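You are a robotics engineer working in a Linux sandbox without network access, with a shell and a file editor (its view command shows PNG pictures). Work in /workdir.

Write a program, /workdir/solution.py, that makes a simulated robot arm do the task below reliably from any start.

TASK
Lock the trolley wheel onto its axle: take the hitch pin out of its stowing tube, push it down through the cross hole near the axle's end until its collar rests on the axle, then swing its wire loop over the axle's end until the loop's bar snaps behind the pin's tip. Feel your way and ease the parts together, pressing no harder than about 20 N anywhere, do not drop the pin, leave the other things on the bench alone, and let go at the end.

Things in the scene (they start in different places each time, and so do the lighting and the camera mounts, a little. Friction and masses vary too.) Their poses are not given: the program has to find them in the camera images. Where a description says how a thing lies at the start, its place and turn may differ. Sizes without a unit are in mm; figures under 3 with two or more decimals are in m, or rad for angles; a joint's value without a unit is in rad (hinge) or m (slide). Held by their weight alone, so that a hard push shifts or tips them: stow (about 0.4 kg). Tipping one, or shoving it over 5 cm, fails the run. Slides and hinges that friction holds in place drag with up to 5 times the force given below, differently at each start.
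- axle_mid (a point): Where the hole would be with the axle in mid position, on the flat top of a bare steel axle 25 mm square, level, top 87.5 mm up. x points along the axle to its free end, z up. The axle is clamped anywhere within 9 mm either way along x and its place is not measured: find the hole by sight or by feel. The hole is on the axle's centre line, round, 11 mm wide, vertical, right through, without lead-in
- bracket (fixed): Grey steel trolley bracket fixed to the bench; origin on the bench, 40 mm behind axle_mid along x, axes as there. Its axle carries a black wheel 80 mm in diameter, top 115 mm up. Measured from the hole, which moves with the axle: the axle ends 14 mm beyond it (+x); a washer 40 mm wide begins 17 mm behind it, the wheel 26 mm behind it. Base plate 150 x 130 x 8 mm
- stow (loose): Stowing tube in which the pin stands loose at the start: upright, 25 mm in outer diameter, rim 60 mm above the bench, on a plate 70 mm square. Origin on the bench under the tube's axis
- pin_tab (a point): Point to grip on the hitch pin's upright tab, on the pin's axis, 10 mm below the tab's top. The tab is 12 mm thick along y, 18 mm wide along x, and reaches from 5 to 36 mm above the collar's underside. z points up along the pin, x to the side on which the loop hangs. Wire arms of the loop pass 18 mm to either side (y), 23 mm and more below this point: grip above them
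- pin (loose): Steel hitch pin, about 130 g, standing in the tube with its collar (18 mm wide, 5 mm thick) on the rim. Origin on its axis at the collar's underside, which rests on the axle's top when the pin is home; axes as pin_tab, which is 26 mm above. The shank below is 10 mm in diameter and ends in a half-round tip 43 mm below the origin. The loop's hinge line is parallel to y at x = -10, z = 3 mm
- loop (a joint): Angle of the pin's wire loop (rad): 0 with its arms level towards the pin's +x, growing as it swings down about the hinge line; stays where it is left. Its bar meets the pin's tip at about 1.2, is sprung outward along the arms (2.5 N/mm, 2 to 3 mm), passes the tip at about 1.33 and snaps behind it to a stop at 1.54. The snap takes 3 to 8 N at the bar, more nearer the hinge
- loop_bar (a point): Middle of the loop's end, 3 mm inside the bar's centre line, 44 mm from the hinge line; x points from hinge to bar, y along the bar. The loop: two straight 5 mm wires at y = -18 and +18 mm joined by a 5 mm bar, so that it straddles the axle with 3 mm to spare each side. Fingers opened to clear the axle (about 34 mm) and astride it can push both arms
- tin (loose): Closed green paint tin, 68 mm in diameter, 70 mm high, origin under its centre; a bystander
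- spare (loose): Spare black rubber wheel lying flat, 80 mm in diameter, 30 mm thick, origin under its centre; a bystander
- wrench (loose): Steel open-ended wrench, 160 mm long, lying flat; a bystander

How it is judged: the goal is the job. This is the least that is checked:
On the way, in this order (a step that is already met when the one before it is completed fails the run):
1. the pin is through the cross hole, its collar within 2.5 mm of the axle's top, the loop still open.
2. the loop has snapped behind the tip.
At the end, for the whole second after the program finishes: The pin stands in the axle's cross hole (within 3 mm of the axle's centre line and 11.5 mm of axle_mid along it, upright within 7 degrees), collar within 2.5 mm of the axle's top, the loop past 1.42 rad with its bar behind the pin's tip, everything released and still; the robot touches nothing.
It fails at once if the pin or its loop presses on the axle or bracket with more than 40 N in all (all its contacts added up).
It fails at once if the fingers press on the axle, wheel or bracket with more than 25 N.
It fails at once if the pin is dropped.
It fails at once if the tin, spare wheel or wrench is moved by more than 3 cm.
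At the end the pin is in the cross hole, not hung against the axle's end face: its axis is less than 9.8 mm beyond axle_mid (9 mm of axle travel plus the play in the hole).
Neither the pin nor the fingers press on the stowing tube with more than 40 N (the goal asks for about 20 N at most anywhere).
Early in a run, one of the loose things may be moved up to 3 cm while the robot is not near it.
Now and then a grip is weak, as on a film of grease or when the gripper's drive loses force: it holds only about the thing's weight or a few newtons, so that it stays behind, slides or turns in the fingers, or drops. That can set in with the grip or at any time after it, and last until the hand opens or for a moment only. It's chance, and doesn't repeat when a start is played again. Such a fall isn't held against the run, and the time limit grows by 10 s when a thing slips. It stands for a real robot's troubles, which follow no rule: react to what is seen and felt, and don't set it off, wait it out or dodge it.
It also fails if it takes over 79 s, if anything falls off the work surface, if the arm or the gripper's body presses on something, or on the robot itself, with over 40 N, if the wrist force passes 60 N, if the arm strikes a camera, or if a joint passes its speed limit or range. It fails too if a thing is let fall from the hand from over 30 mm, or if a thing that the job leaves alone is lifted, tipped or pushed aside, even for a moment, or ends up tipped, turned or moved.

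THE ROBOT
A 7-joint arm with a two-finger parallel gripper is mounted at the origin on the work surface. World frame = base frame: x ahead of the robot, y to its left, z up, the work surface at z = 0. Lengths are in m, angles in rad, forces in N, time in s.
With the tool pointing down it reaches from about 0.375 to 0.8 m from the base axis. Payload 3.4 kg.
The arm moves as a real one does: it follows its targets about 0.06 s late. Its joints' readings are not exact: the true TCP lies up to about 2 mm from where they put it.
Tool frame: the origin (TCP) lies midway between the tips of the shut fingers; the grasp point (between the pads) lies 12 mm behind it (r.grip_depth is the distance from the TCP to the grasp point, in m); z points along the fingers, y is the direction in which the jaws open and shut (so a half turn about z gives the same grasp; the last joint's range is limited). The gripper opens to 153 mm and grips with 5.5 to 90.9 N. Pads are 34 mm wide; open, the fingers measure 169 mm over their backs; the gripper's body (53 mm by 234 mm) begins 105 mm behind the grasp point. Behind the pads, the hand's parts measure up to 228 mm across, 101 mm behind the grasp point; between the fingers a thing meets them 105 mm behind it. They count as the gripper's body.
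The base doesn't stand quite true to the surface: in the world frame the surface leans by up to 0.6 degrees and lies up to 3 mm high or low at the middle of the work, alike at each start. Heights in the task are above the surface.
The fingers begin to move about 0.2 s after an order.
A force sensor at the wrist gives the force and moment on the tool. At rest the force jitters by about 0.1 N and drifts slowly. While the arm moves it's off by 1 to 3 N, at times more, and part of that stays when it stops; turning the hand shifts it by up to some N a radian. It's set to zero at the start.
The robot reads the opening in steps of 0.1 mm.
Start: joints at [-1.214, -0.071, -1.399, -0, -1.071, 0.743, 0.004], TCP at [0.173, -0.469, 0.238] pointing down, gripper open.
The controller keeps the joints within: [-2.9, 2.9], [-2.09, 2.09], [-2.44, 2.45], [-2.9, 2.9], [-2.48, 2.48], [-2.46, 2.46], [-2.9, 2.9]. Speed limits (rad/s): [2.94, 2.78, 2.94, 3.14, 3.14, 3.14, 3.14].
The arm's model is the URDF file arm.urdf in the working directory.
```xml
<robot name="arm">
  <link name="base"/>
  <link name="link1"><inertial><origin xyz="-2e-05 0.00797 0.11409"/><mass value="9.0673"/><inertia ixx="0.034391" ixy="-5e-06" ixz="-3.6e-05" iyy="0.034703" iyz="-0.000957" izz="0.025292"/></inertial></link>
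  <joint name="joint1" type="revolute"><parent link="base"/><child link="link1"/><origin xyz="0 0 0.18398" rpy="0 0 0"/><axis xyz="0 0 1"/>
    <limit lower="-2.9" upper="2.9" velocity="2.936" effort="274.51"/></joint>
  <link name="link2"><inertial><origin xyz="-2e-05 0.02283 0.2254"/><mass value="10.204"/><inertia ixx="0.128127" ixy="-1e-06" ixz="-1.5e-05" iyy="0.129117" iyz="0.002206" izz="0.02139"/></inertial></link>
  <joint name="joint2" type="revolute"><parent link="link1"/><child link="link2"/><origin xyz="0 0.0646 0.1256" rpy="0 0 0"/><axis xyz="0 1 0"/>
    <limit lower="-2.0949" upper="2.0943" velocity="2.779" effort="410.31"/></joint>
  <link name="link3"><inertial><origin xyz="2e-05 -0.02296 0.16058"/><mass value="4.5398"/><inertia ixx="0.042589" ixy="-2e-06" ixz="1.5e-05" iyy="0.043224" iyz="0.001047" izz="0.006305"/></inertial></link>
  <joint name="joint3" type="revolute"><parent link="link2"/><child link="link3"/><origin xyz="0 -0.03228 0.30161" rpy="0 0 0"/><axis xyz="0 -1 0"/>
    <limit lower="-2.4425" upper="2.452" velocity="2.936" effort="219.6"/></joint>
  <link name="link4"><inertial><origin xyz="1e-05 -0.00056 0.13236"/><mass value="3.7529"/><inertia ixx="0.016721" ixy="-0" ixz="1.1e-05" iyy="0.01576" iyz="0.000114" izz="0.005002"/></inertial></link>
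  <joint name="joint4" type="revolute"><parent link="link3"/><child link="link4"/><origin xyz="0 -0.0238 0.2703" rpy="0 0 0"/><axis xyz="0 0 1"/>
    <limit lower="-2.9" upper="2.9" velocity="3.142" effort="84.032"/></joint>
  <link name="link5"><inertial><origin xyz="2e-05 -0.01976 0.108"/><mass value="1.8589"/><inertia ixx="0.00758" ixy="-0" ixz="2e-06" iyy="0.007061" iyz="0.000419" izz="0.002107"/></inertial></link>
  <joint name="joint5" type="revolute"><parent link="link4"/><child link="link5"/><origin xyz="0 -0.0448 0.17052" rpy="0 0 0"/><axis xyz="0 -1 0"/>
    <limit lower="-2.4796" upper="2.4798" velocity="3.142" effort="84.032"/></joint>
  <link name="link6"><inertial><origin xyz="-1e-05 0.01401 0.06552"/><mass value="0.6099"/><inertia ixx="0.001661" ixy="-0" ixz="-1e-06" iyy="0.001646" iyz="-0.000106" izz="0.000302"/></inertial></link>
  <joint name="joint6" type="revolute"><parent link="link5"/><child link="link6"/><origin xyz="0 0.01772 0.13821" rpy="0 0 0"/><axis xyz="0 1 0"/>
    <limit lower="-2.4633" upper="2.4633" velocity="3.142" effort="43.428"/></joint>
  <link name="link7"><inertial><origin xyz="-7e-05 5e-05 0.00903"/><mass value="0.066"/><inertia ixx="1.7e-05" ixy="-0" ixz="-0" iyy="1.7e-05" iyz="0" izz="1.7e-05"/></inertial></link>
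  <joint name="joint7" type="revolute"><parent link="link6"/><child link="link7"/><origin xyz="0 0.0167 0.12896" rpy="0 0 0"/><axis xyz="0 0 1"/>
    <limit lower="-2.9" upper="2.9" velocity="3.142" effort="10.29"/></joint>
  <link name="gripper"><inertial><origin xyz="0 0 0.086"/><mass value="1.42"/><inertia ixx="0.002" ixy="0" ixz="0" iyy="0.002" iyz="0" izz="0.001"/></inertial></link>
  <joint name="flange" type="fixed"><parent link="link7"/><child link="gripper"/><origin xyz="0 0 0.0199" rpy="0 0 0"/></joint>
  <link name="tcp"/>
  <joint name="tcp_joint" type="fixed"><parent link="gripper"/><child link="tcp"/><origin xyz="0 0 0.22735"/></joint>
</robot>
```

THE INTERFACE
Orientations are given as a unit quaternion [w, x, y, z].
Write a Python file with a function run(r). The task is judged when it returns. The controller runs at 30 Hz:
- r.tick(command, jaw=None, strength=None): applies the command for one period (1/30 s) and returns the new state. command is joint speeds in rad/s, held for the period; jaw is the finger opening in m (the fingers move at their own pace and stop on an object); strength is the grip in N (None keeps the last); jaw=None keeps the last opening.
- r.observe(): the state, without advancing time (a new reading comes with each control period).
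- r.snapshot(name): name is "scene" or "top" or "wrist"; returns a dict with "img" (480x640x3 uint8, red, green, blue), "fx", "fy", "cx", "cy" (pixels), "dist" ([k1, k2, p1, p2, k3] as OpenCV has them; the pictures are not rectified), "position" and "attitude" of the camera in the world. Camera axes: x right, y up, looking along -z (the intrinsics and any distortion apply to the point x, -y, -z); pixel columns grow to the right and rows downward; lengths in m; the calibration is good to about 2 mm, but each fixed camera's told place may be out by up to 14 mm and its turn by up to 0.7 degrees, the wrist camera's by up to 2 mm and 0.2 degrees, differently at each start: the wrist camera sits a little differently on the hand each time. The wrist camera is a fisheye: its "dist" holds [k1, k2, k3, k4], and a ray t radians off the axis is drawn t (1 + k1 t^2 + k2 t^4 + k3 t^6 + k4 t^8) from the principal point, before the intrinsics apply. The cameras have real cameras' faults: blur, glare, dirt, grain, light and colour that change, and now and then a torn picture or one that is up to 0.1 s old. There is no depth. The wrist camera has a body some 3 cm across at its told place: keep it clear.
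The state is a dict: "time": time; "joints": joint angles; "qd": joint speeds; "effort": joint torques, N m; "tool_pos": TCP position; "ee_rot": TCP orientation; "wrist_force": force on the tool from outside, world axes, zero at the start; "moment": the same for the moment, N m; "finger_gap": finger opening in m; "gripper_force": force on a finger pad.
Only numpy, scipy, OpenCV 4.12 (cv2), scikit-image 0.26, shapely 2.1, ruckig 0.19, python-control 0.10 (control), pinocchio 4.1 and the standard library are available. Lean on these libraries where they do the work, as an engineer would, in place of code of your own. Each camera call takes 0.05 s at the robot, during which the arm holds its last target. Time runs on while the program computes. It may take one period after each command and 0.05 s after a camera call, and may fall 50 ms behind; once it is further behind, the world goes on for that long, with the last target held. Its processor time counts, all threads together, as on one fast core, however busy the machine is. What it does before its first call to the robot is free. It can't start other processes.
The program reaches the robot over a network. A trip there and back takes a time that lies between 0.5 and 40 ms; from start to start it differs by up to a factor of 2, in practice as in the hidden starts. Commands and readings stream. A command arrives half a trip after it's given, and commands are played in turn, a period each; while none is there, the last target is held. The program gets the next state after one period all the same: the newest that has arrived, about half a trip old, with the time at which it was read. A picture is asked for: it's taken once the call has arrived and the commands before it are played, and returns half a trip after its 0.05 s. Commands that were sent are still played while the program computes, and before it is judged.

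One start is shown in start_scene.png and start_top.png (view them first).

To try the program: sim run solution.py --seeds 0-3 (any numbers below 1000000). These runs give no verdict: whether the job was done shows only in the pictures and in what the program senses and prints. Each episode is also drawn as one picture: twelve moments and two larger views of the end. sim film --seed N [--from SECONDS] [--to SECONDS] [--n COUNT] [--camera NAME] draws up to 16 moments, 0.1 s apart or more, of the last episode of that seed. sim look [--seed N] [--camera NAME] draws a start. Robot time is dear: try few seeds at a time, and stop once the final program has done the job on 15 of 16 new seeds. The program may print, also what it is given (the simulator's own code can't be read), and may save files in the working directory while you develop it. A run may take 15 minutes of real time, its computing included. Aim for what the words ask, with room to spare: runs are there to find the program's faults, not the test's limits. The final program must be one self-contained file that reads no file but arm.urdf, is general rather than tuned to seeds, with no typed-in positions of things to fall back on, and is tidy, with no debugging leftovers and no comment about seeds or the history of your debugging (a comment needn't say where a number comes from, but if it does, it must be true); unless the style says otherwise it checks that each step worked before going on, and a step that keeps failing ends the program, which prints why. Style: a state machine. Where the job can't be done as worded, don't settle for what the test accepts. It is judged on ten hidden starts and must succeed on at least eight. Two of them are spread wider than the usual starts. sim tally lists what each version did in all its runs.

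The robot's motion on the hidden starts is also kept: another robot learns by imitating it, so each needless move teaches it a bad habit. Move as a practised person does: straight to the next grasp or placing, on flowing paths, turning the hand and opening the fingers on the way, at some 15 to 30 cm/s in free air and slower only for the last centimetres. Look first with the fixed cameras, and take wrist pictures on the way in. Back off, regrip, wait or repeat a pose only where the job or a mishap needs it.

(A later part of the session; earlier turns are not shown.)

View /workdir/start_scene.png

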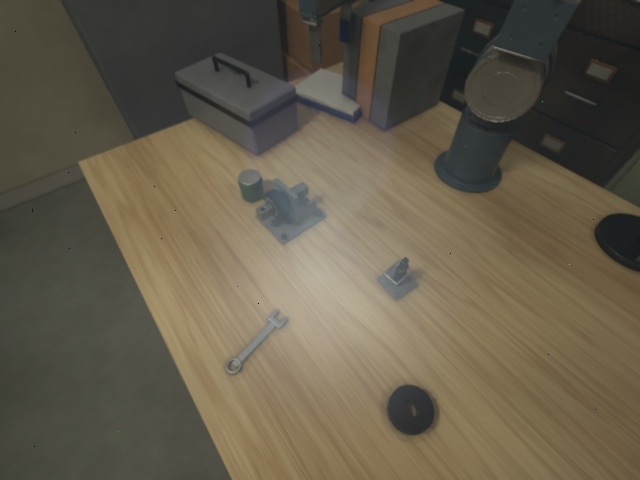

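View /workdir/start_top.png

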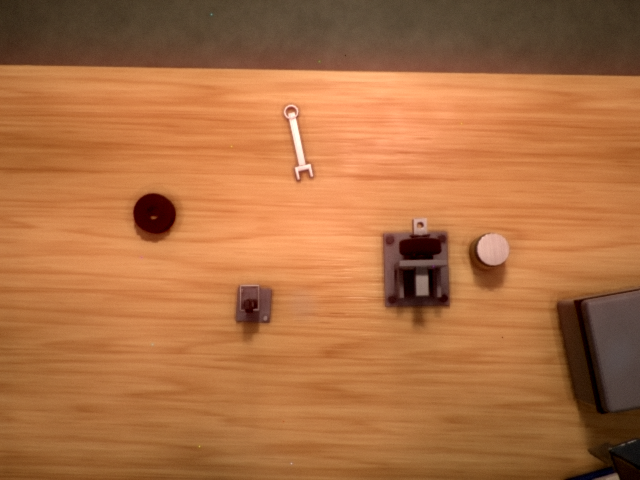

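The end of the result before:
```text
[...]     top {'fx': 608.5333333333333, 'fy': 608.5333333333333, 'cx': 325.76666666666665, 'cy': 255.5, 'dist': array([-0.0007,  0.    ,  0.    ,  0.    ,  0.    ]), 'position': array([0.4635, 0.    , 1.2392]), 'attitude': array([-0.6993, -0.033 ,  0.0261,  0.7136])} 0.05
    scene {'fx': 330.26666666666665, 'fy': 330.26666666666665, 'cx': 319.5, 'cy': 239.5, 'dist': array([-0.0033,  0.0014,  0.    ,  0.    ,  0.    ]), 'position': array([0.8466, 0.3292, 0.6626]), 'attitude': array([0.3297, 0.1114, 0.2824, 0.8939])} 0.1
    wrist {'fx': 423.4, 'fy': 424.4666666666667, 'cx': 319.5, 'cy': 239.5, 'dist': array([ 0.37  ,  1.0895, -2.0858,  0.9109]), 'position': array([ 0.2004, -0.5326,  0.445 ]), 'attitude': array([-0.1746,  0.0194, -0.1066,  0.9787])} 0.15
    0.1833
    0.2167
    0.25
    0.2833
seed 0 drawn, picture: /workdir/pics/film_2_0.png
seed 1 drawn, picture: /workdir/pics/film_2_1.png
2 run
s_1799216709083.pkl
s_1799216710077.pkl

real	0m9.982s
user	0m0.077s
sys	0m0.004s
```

```bash
cd /workdir; cat > a.py <<'E'
import pickle,glob,numpy as np,cv2
from scipy.spatial.transform import Rotation as Ro
np.set_printoptions(precision=4,suppress=True)
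d=pickle.load(open(sorted(glob.glob('data/s_*'))[0],'rb'))
q=lambda a:Ro.from_quat(a,scalar_first=True).as_matrix()
R=q(d['s']['ee_rot']);p=d['s']['tool_pos'];w=d['wrist']
print(R);print(R.T@(w['position']-p));print(R.T@q(w['attitude']))
t=np.linspace(0,1.1,12);k=w['dist'];print(np.c_[t,423*t*(1+k[0]*t**2+k[1]*t**4+k[2]*t**6+k[3]*t**8),423*np.tan(t)])
im=cv2.imread('start_top.png');a=cv2.resize(im[200:340,220:470],None,fx=5,fy=5,interpolation=cv2.INTER_CUBIC)
im=cv2.imread('start_scene.png');b=cv2.resize(im[160:310,200:450],None,fx=5,fy=5,interpolation=cv2.INTER_CUBIC)
cv2.imwrite('m.png',np.vstack([a,b]))
E
python a.py
```

View /workdir/m.png

View /workdir/pics/film_2_0.png

```text
[[-0.3455  0.9384 -0.0002]
 [ 0.9384  0.3455  0.0006]
 [ 0.0006  0.0001 -1.    ]]
[-0.069   0.0041 -0.2068]
[[-0.0003 -0.9766 -0.2148]
 [-1.      0.0001  0.0008]
 [-0.0008  0.2148 -0.9766]]
[[  0.       0.       0.    ]
 [  0.1     42.461   42.4416]
 [  0.2     85.9884  85.7463]
 [  0.3    132.06   130.8492]
 [  0.4    182.5906 178.8415]
 [  0.5    239.3239 231.086 ]
 [  0.6    302.6246 289.3899]
 [  0.7    370.1231 356.288 ]
 [  0.8    436.2243 435.5371]
 [  0.9    494.1908 533.0469]
 [  1.     543.352  658.7835]
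 [  1.1    604.965  831.0933]]
```

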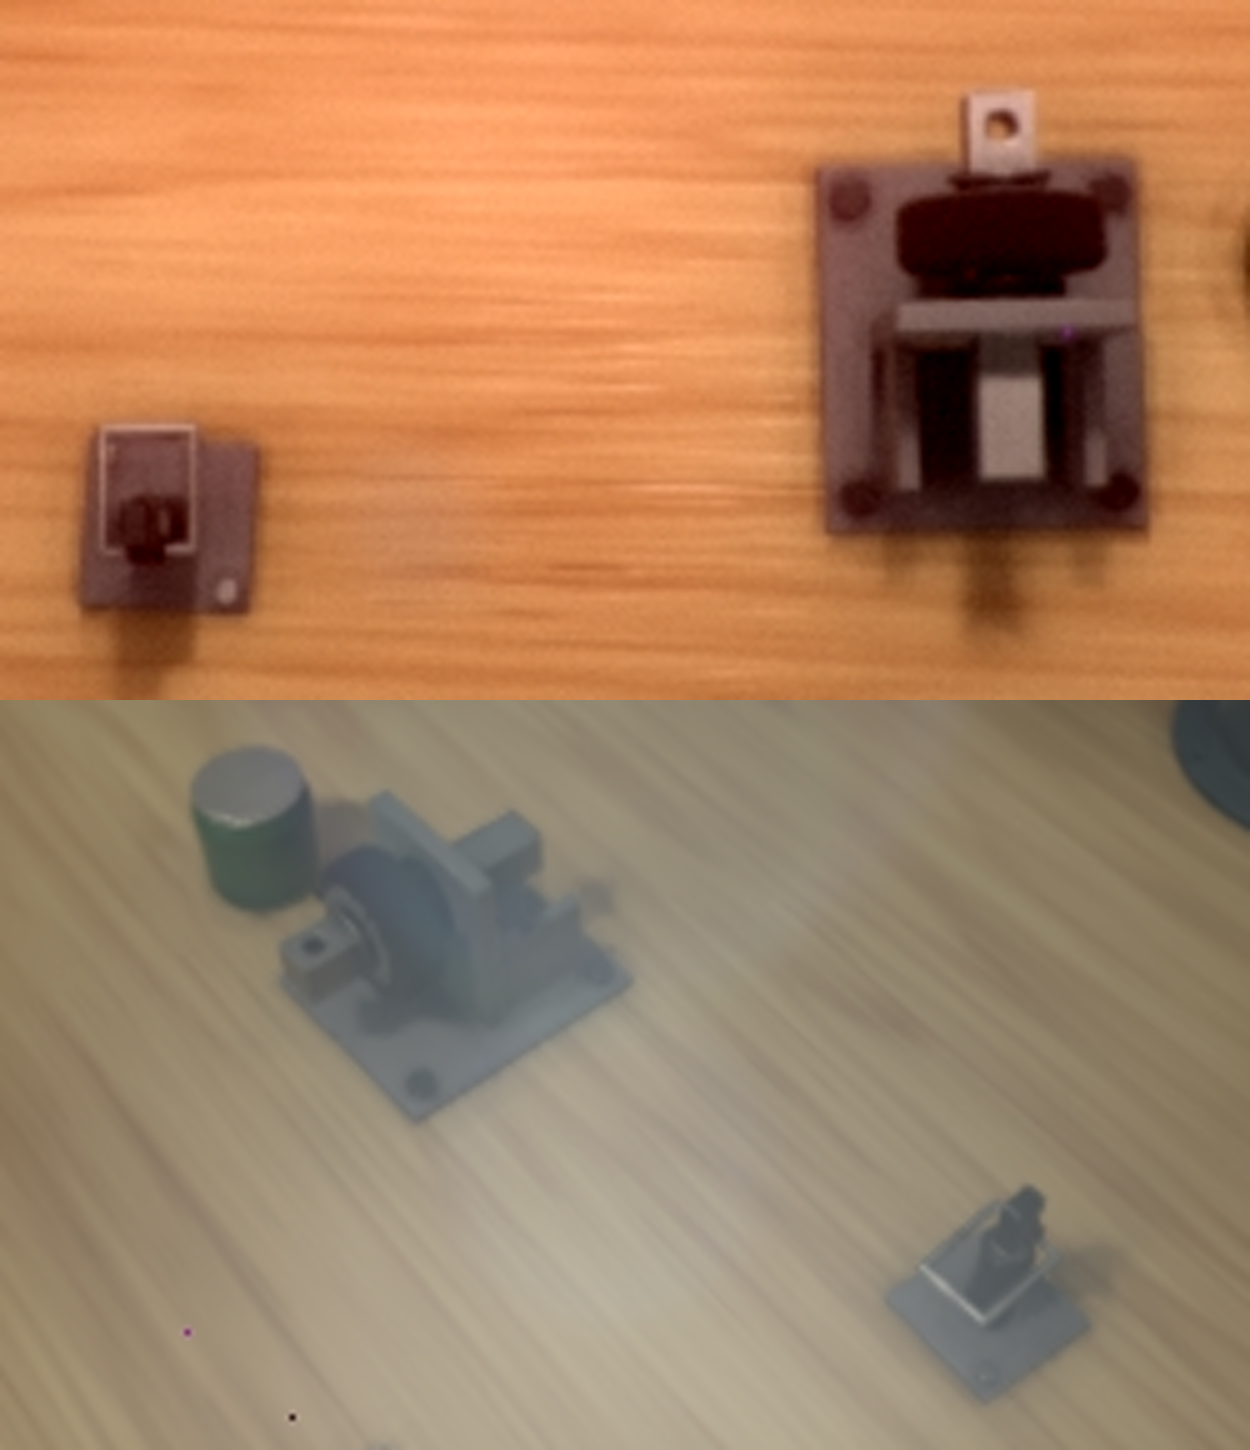

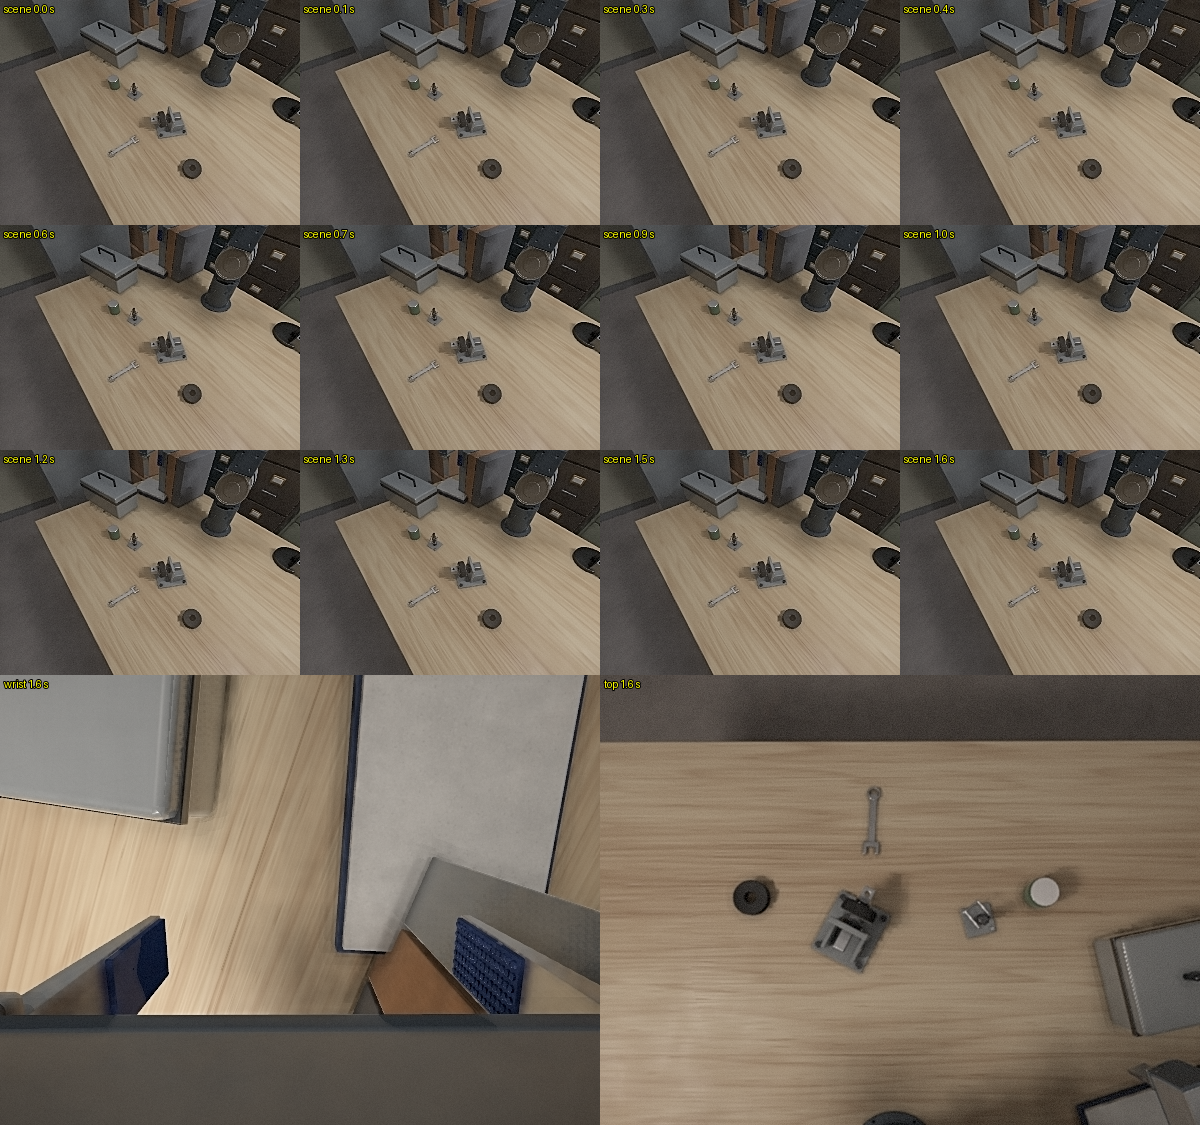

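```bash
cd /workdir; cat > u.py <<'E'
import pickle,glob,numpy as np,cv2
from scipy.spatial.transform import Rotation as Ro
np.set_printoptions(precision=4,suppress=True,linewidth=160)
q=lambda a:Ro.from_quat(a,scalar_first=True).as_matrix()
def back(c,u,v,z):
    if len(c['dist'])==4:
        K=np.array([[c['fx'],0,c['cx']],[0,c['fy'],c['cy']],[0,0,1]])
        x,y=cv2.fisheye.undistortPoints(np.array([[[u,v]]],float),K,c['dist'])[0,0]
    else: x,y=(u-c['cx'])/c['fx'],(v-c['cy'])/c['fy']
    d=q(c['attitude'])@np.array([x,-y,-1]);p=c['position']
    return p+d*(z-p[2])/d[2]
E
python -c "
from u import *
F=sorted(glob.glob('data/s_*'))
d=pickle.load(open(F[0],'rb'))['top'];print(back(d,291,248,.0875),back(d,260,302,.0875),back(d,421,277,.08))
d=pickle.load(open(F[1],'rb'))['top'];print(back(d,355,258,.0875),back(d,381,312,.0875),back(d,232,225,.08))
"
cat > p1.py <<'E'
import pickle,time,numpy as np,pinocchio as pin
from scipy.spatial.transform import Rotation as Ro
DT=1/30
m=pin.buildModelFromUrdf('arm.urdf');dat=m.createData();fid=m.getFrameId('tcp')
def Rt(yaw): return Ro.from_euler('z',yaw).as_matrix()@np.diag([-1.,1,-1])
class A:
    def __init__(s,r):
        s.r=r;s.s=r.observe();s.q=s.s['joints'].copy();s.log=[]
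        R=Ro.from_quat(s.s['ee_rot'],scalar_first=True).as_matrix()
        s.p=np.r_[s.s['tool_pos'],np.arctan2(-R[1,0],-R[0,0])];s.jaw=None;s.st=None
    def step(s,p):
        q=s.q.copy()
        for i in range(3):
            J=pin.computeFrameJacobian(m,dat,q,fid,pin.LOCAL_WORLD_ALIGNED);pin.framesForwardKinematics(m,dat,q);M=dat.oMf[fid]
            e=np.r_[p[:3]-M.translation,pin.log3(Rt(p[3])@M.rotation.T)]
            q+=J.T@np.linalg.solve(J@J.T+1e-6*np.eye(6),e)
        s.s=s.r.tick((q-s.q)/DT,s.jaw,s.st);s.q=q;s.p=np.array(p);s.log.append((s.p,q,s.s))
    def go(s,p,T):
        a=s.p.copy();n=int(T/DT)
        for i in range(1,n+1):
            u=i/n;s.step(a+(np.array(p)-a)*u**3*(10-15*u+6*u*u))
    def wait(s,T): s.go(s.p,T)
E

```

```text
[0.5758 0.0762 0.0875] [0.4745 0.1364 0.0875] [ 0.5159 -0.1699  0.08  ]
[ 0.5688 -0.0677  0.0875] [ 0.4675 -0.1144  0.0875] [0.635  0.1637 0.08  ]
```

```bash
cd /workdir; cat >> p1.py <<'E'
def run(r):
    a=A(r);S=[r.snapshot('top'),r.snapshot('scene')]
    def shot():
        a.wait(.3);c=r.snapshot('wrist');c['s']=a.s;S.append(c)
    a.jaw=.05
    a.go([.35,-.35,.30,-.5],1.5)
    for p in [[.516,-.17,.2,.6],[.516,-.17,.13,.6],[.46,-.21,.13,.6],[.516,-.17,.13,-.7],[.516,-.17,.2,-.5],[.576,.076,.2,-.53],[.576,.076,.15,-.53],[.50,.12,.19,-.53],[.50,.12,.19,.9]]:
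        a.go(p,1.3);shot()
    pickle.dump((S,a.log),open('data/w0.pkl','wb'))
E
sim run p1.py --seeds 0; python -c "
from u import *
S,L=pickle.load(open('data/w0.pkl','rb'))
im=[s['img'][:,:,::-1] for s in S[2:]]
cv2.imwrite('m.png',np.vstack([np.hstack(im[i:i+3]) for i in (0,3,6)]))
for p,qq,s in L[::12]: print(round(s['time'],2),p,(s['tool_pos']-p[:3])*1e3,s['wrist_force'],s['finger_gap'])
"
```

View /workdir/m.png

```text
seed 0: ran (17.76 s)
  peaks (forces smoothed over 0.04 s; joint_speed as a share of its limit): {'wrist_N': 1.44, 'joint_speed': 0.65}
seed 0 drawn, picture: /workdir/pics/film_3_0.png
1 run
0.13 [ 0.1728 -0.4691  0.2383 -1.218 ] [-0.0282  0.0139 -0.0239] [-0.0792 -0.0836  0.0332] 0.152927
0.53 [ 0.1991 -0.4514  0.2475 -1.1113] [-8.5159 -5.4492 -3.2406] [-1.3915  0.281  -2.2969] 0.11063500000000001
0.93 [ 0.2797 -0.3973  0.2755 -0.7848] [-12.0686  -7.8593  -4.0145] [-1.5717 -0.5579 -1.9878] 0.050249
1.33 [ 0.3425 -0.355   0.2974 -0.5304] [-3.4056 -1.7689 -0.2483] [-2.7297  0.5034 -0.1776] 0.050031000000000006
1.73 [ 0.3515 -0.3483  0.2991 -0.4899] [-1.6135 -1.4979  0.9247] [-2.5612 -0.605   0.0734] 0.050031000000000006
2.13 [ 0.4057 -0.2896  0.2665 -0.1312] [-13.8041 -14.9448   8.1045] [-4.5889 -1.4888  1.4727] 0.050031000000000006
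2.53 [ 0.4927 -0.1952  0.214   0.4458] [-10.8659  -9.3163   5.3801] [-6.4153 -2.4822 -0.0315] 0.050031000000000006
2.93 [ 0.516 -0.17   0.2    0.6  ] [-0.5089  0.7291 -0.7492] [-3.7107 -3.0541 -0.0372] 0.050031000000000006
3.38 [ 0.516  -0.17    0.1994  0.6   ] [-0.097  -0.8256  1.2577] [-4.0369 -3.4083 -0.3384] 0.050031000000000006
3.78 [ 0.516  -0.17    0.1765  0.6   ] [ 0.124  -0.1536  5.4282] [-3.8626 -3.8271  0.9425] 0.050031000000000006
4.18 [ 0.516  -0.17    0.1398  0.6   ] [-0.5386  0.1395  3.3904] [-3.6608 -4.3882 -0.1542] 0.050031000000000006
4.58 [ 0.516 -0.17   0.13   0.6  ] [ 0.1791 -0.102   0.217 ] [-3.8393 -3.4302 -0.0268] 0.050031000000000006
5.03 [ 0.5155 -0.1704  0.13    0.6   ] [0.7101 0.2587 0.231 ] [-4.0042 -3.4668  0.0173] 0.050031000000000006
5.43 [ 0.4972 -0.1834  0.13    0.6   ] [4.3564 3.1391 0.0681] [-3.802  -3.2141 -0.2093] 0.050031000000000006
5.83 [ 0.4678 -0.2044  0.13    0.6   ] [2.8726 1.9189 0.2543] [-3.7832 -4.0744 -0.277 ] 0.050031000000000006
6.23 [ 0.46 -0.21  0.13  0.6 ] [ 0.1981 -0.0878  0.2223] [-3.9353 -3.3529 -0.0763] 0.050031000000000006
6.68 [ 0.4605 -0.2096  0.13    0.588 ] [-0.3212 -0.4322  0.1902] [-3.3984 -3.4431  0.0517] 0.050031000000000006
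7.08 [ 0.4788 -0.1966  0.13    0.1641] [-4.9154 -3.3187 -0.0633] [-3.9784 -2.3458  0.6424] 0.050031000000000006
7.48 [ 0.5082 -0.1756  0.13   -0.5178] [-3.3696 -2.2706 -0.1297] [-2.4916  0.365  -0.1742] 0.050031000000000006
7.88 [ 0.516 -0.17   0.13  -0.7  ] [ 0.0101  0.1939 -0.1368] [-1.7384 -0.1537  0.2239] 0.050031000000000006
8.33 [ 0.516  -0.17    0.1306 -0.6982] [ 0.0054  0.1986 -0.5732] [-1.6267 -0.4896  0.029 ] 0.050031000000000006
8.73 [ 0.516  -0.17    0.1535 -0.6329] [ 0.1282 -0.0142 -4.9714] [-1.01    0.0236  0.3017] 0.050031000000000006
9.13 [ 0.516  -0.17    0.1902 -0.528 ] [ 0.6785 -0.1957 -3.0201] [-1.8723 -0.7252  0.7382] 0.050031000000000006
9.53 [ 0.516 -0.17   0.2   -0.5  ] [-0.0209 -0.0206  0.0482] [-2.2148 -0.404  -0.3803] 0.050031000000000006
9.98 [ 0.5166 -0.1677  0.2    -0.5003] [-0.5531 -2.2241  0.1124] [-2.7174 -0.6003 -0.4562] 0.050031000000000006
10.38 [ 0.5361 -0.0875  0.2    -0.5101] [ -5.6887 -19.7253   0.1242] [-2.5673 -1.3924 -0.7399] 0.050031000000000006
10.78 [ 0.5676  0.0415  0.2    -0.5258] [ -4.5922 -13.0326   0.3451] [-3.8939 -0.8986  0.0197] 0.050031000000000006
11.18 [ 0.576  0.076  0.2   -0.53 ] [-0.2791  0.3411  0.0666] [-2.5277 -0.0913 -0.2547] 0.050031000000000006
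11.64 [ 0.576   0.076   0.1995 -0.53  ] [-0.0098 -1.1527  0.6085] [-2.5391 -0.4436  0.0288] 0.050031000000000006
12.04 [ 0.576   0.076   0.1832 -0.53  ] [ 0.153  -0.66    4.1771] [-2.4182 -0.57   -0.175 ] 0.050031000000000006
12.44 [ 0.576  0.076  0.157 -0.53 ] [-0.4148 -0.096   2.453 ] [-2.9369  0.0708  0.2513] 0.050031000000000006
12.84 [ 0.576  0.076  0.15  -0.53 ] [0.1171 0.0496 0.2193] [-2.1819 -0.2014  0.1364] 0.050031000000000006
13.29 [ 0.5753  0.0764  0.1504 -0.53  ] [ 0.8502 -0.2954 -0.1284] [-2.1323 -0.3232 -0.069 ] 0.050031000000000006
13.69 [ 0.5505  0.0908  0.1634 -0.53  ] [ 5.5734 -3.3196 -2.9784] [-1.9117 -0.0257 -0.347 ] 0.050031000000000006
14.09 [ 0.5107  0.1138  0.1844 -0.53  ] [ 4.1841 -2.0438 -1.4769] [-3.4032  0.2295  1.0182] 0.050031000000000006
14.49 [ 0.5   0.12  0.19 -0.53] [0.2268 0.0438 0.2066] [-2.1468 -0.3107 -0.0346] 0.050031000000000006
14.94 [ 0.5     0.12    0.19   -0.5168] [0.174  0.0935 0.104 ] [-2.3844 -0.6839 -0.1137] 0.050031000000000006
15.34 [ 0.5     0.12    0.19   -0.0505] [0.1201 0.0396 0.1006] [-3.8672 -1.4133 -0.9684] 0.050031000000000006
15.74 [0.5    0.12   0.19   0.6996] [0.1315 0.0604 0.071 ] [-2.2483 -3.4248  0.6079] 0.050031000000000006
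16.14 [0.5  0.12 0.19 0.9 ] [0.0927 0.0557 0.0778] [-3.5096 -4.3126 -0.0947] 0.050031000000000006
```

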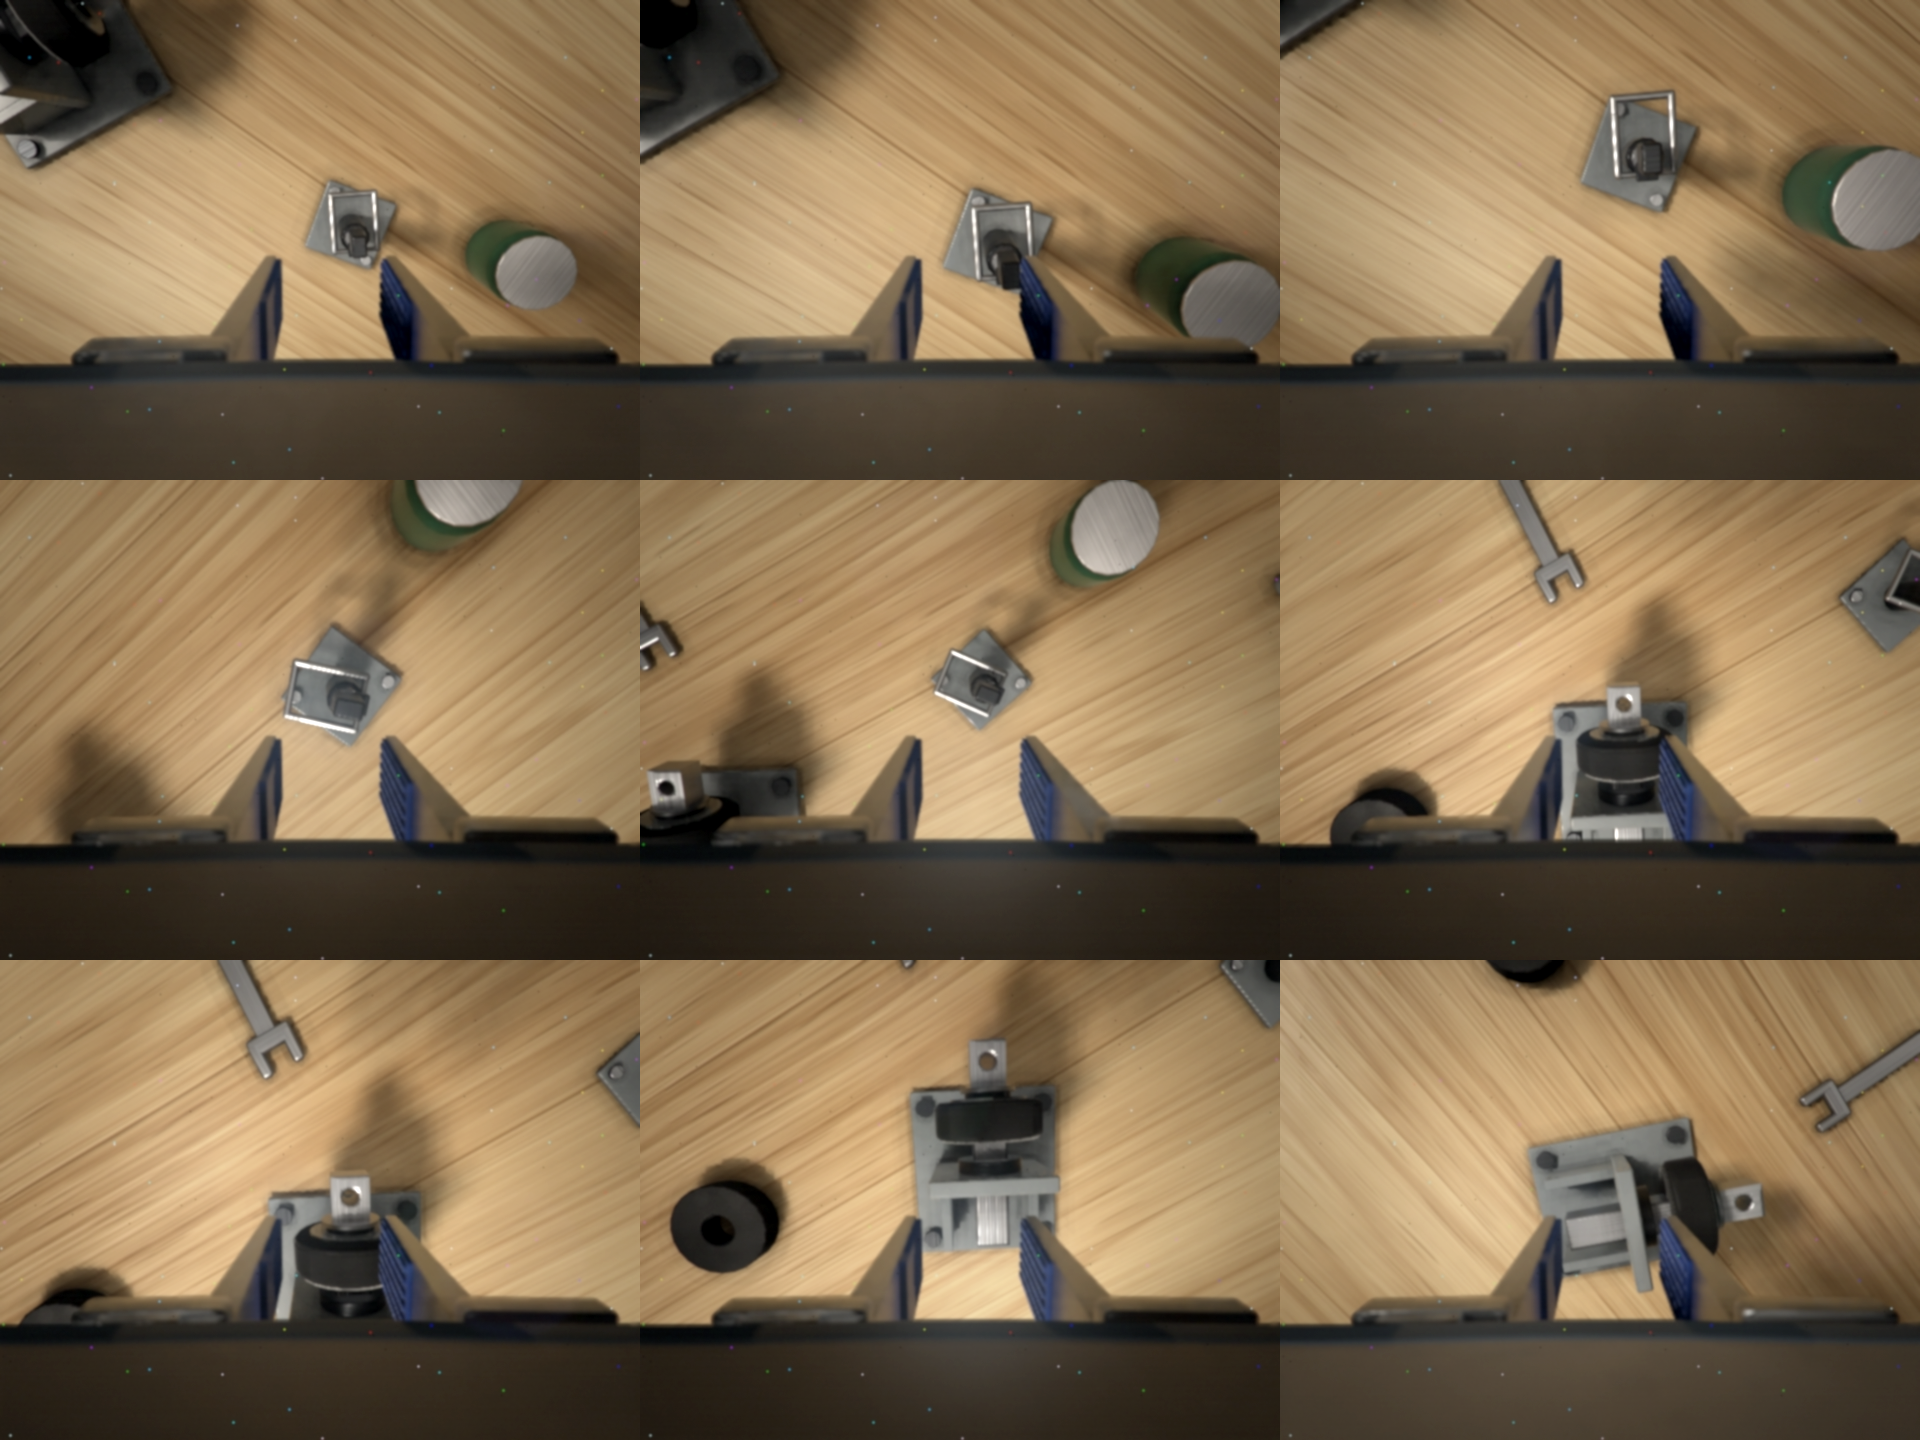

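```bash
cd /workdir; python -c "
from u import *
S,L=pickle.load(open('data/w0.pkl','rb'))
im=[s['img'][:,:,::-1] for s in S[2:]]
C=[(352,225),(360,240),(360,150),(340,210),(345,240),(348,110)]
I=[0,1,2,3,6,7]
t=[cv2.resize(im[i][v-65:v+65,u-65:u+65],None,fx=5,fy=5,interpolation=cv2.INTER_CUBIC) for i,(u,v) in zip(I,C)]
cv2.imwrite('m.png',np.vstack([np.hstack(t[:3]),np.hstack(t[3:])]))
t=[cv2.resize(im[7][60:320,230:470],None,fx=4,fy=4,interpolation=cv2.INTER_CUBIC),cv2.resize(im[8][110:370,240:500],None,fx=4,fy=4,interpolation=cv2.INTER_CUBIC)]
cv2.imwrite('m2.png',np.hstack(t))
"
```

View /workdir/m.png

View /workdir/m2.png

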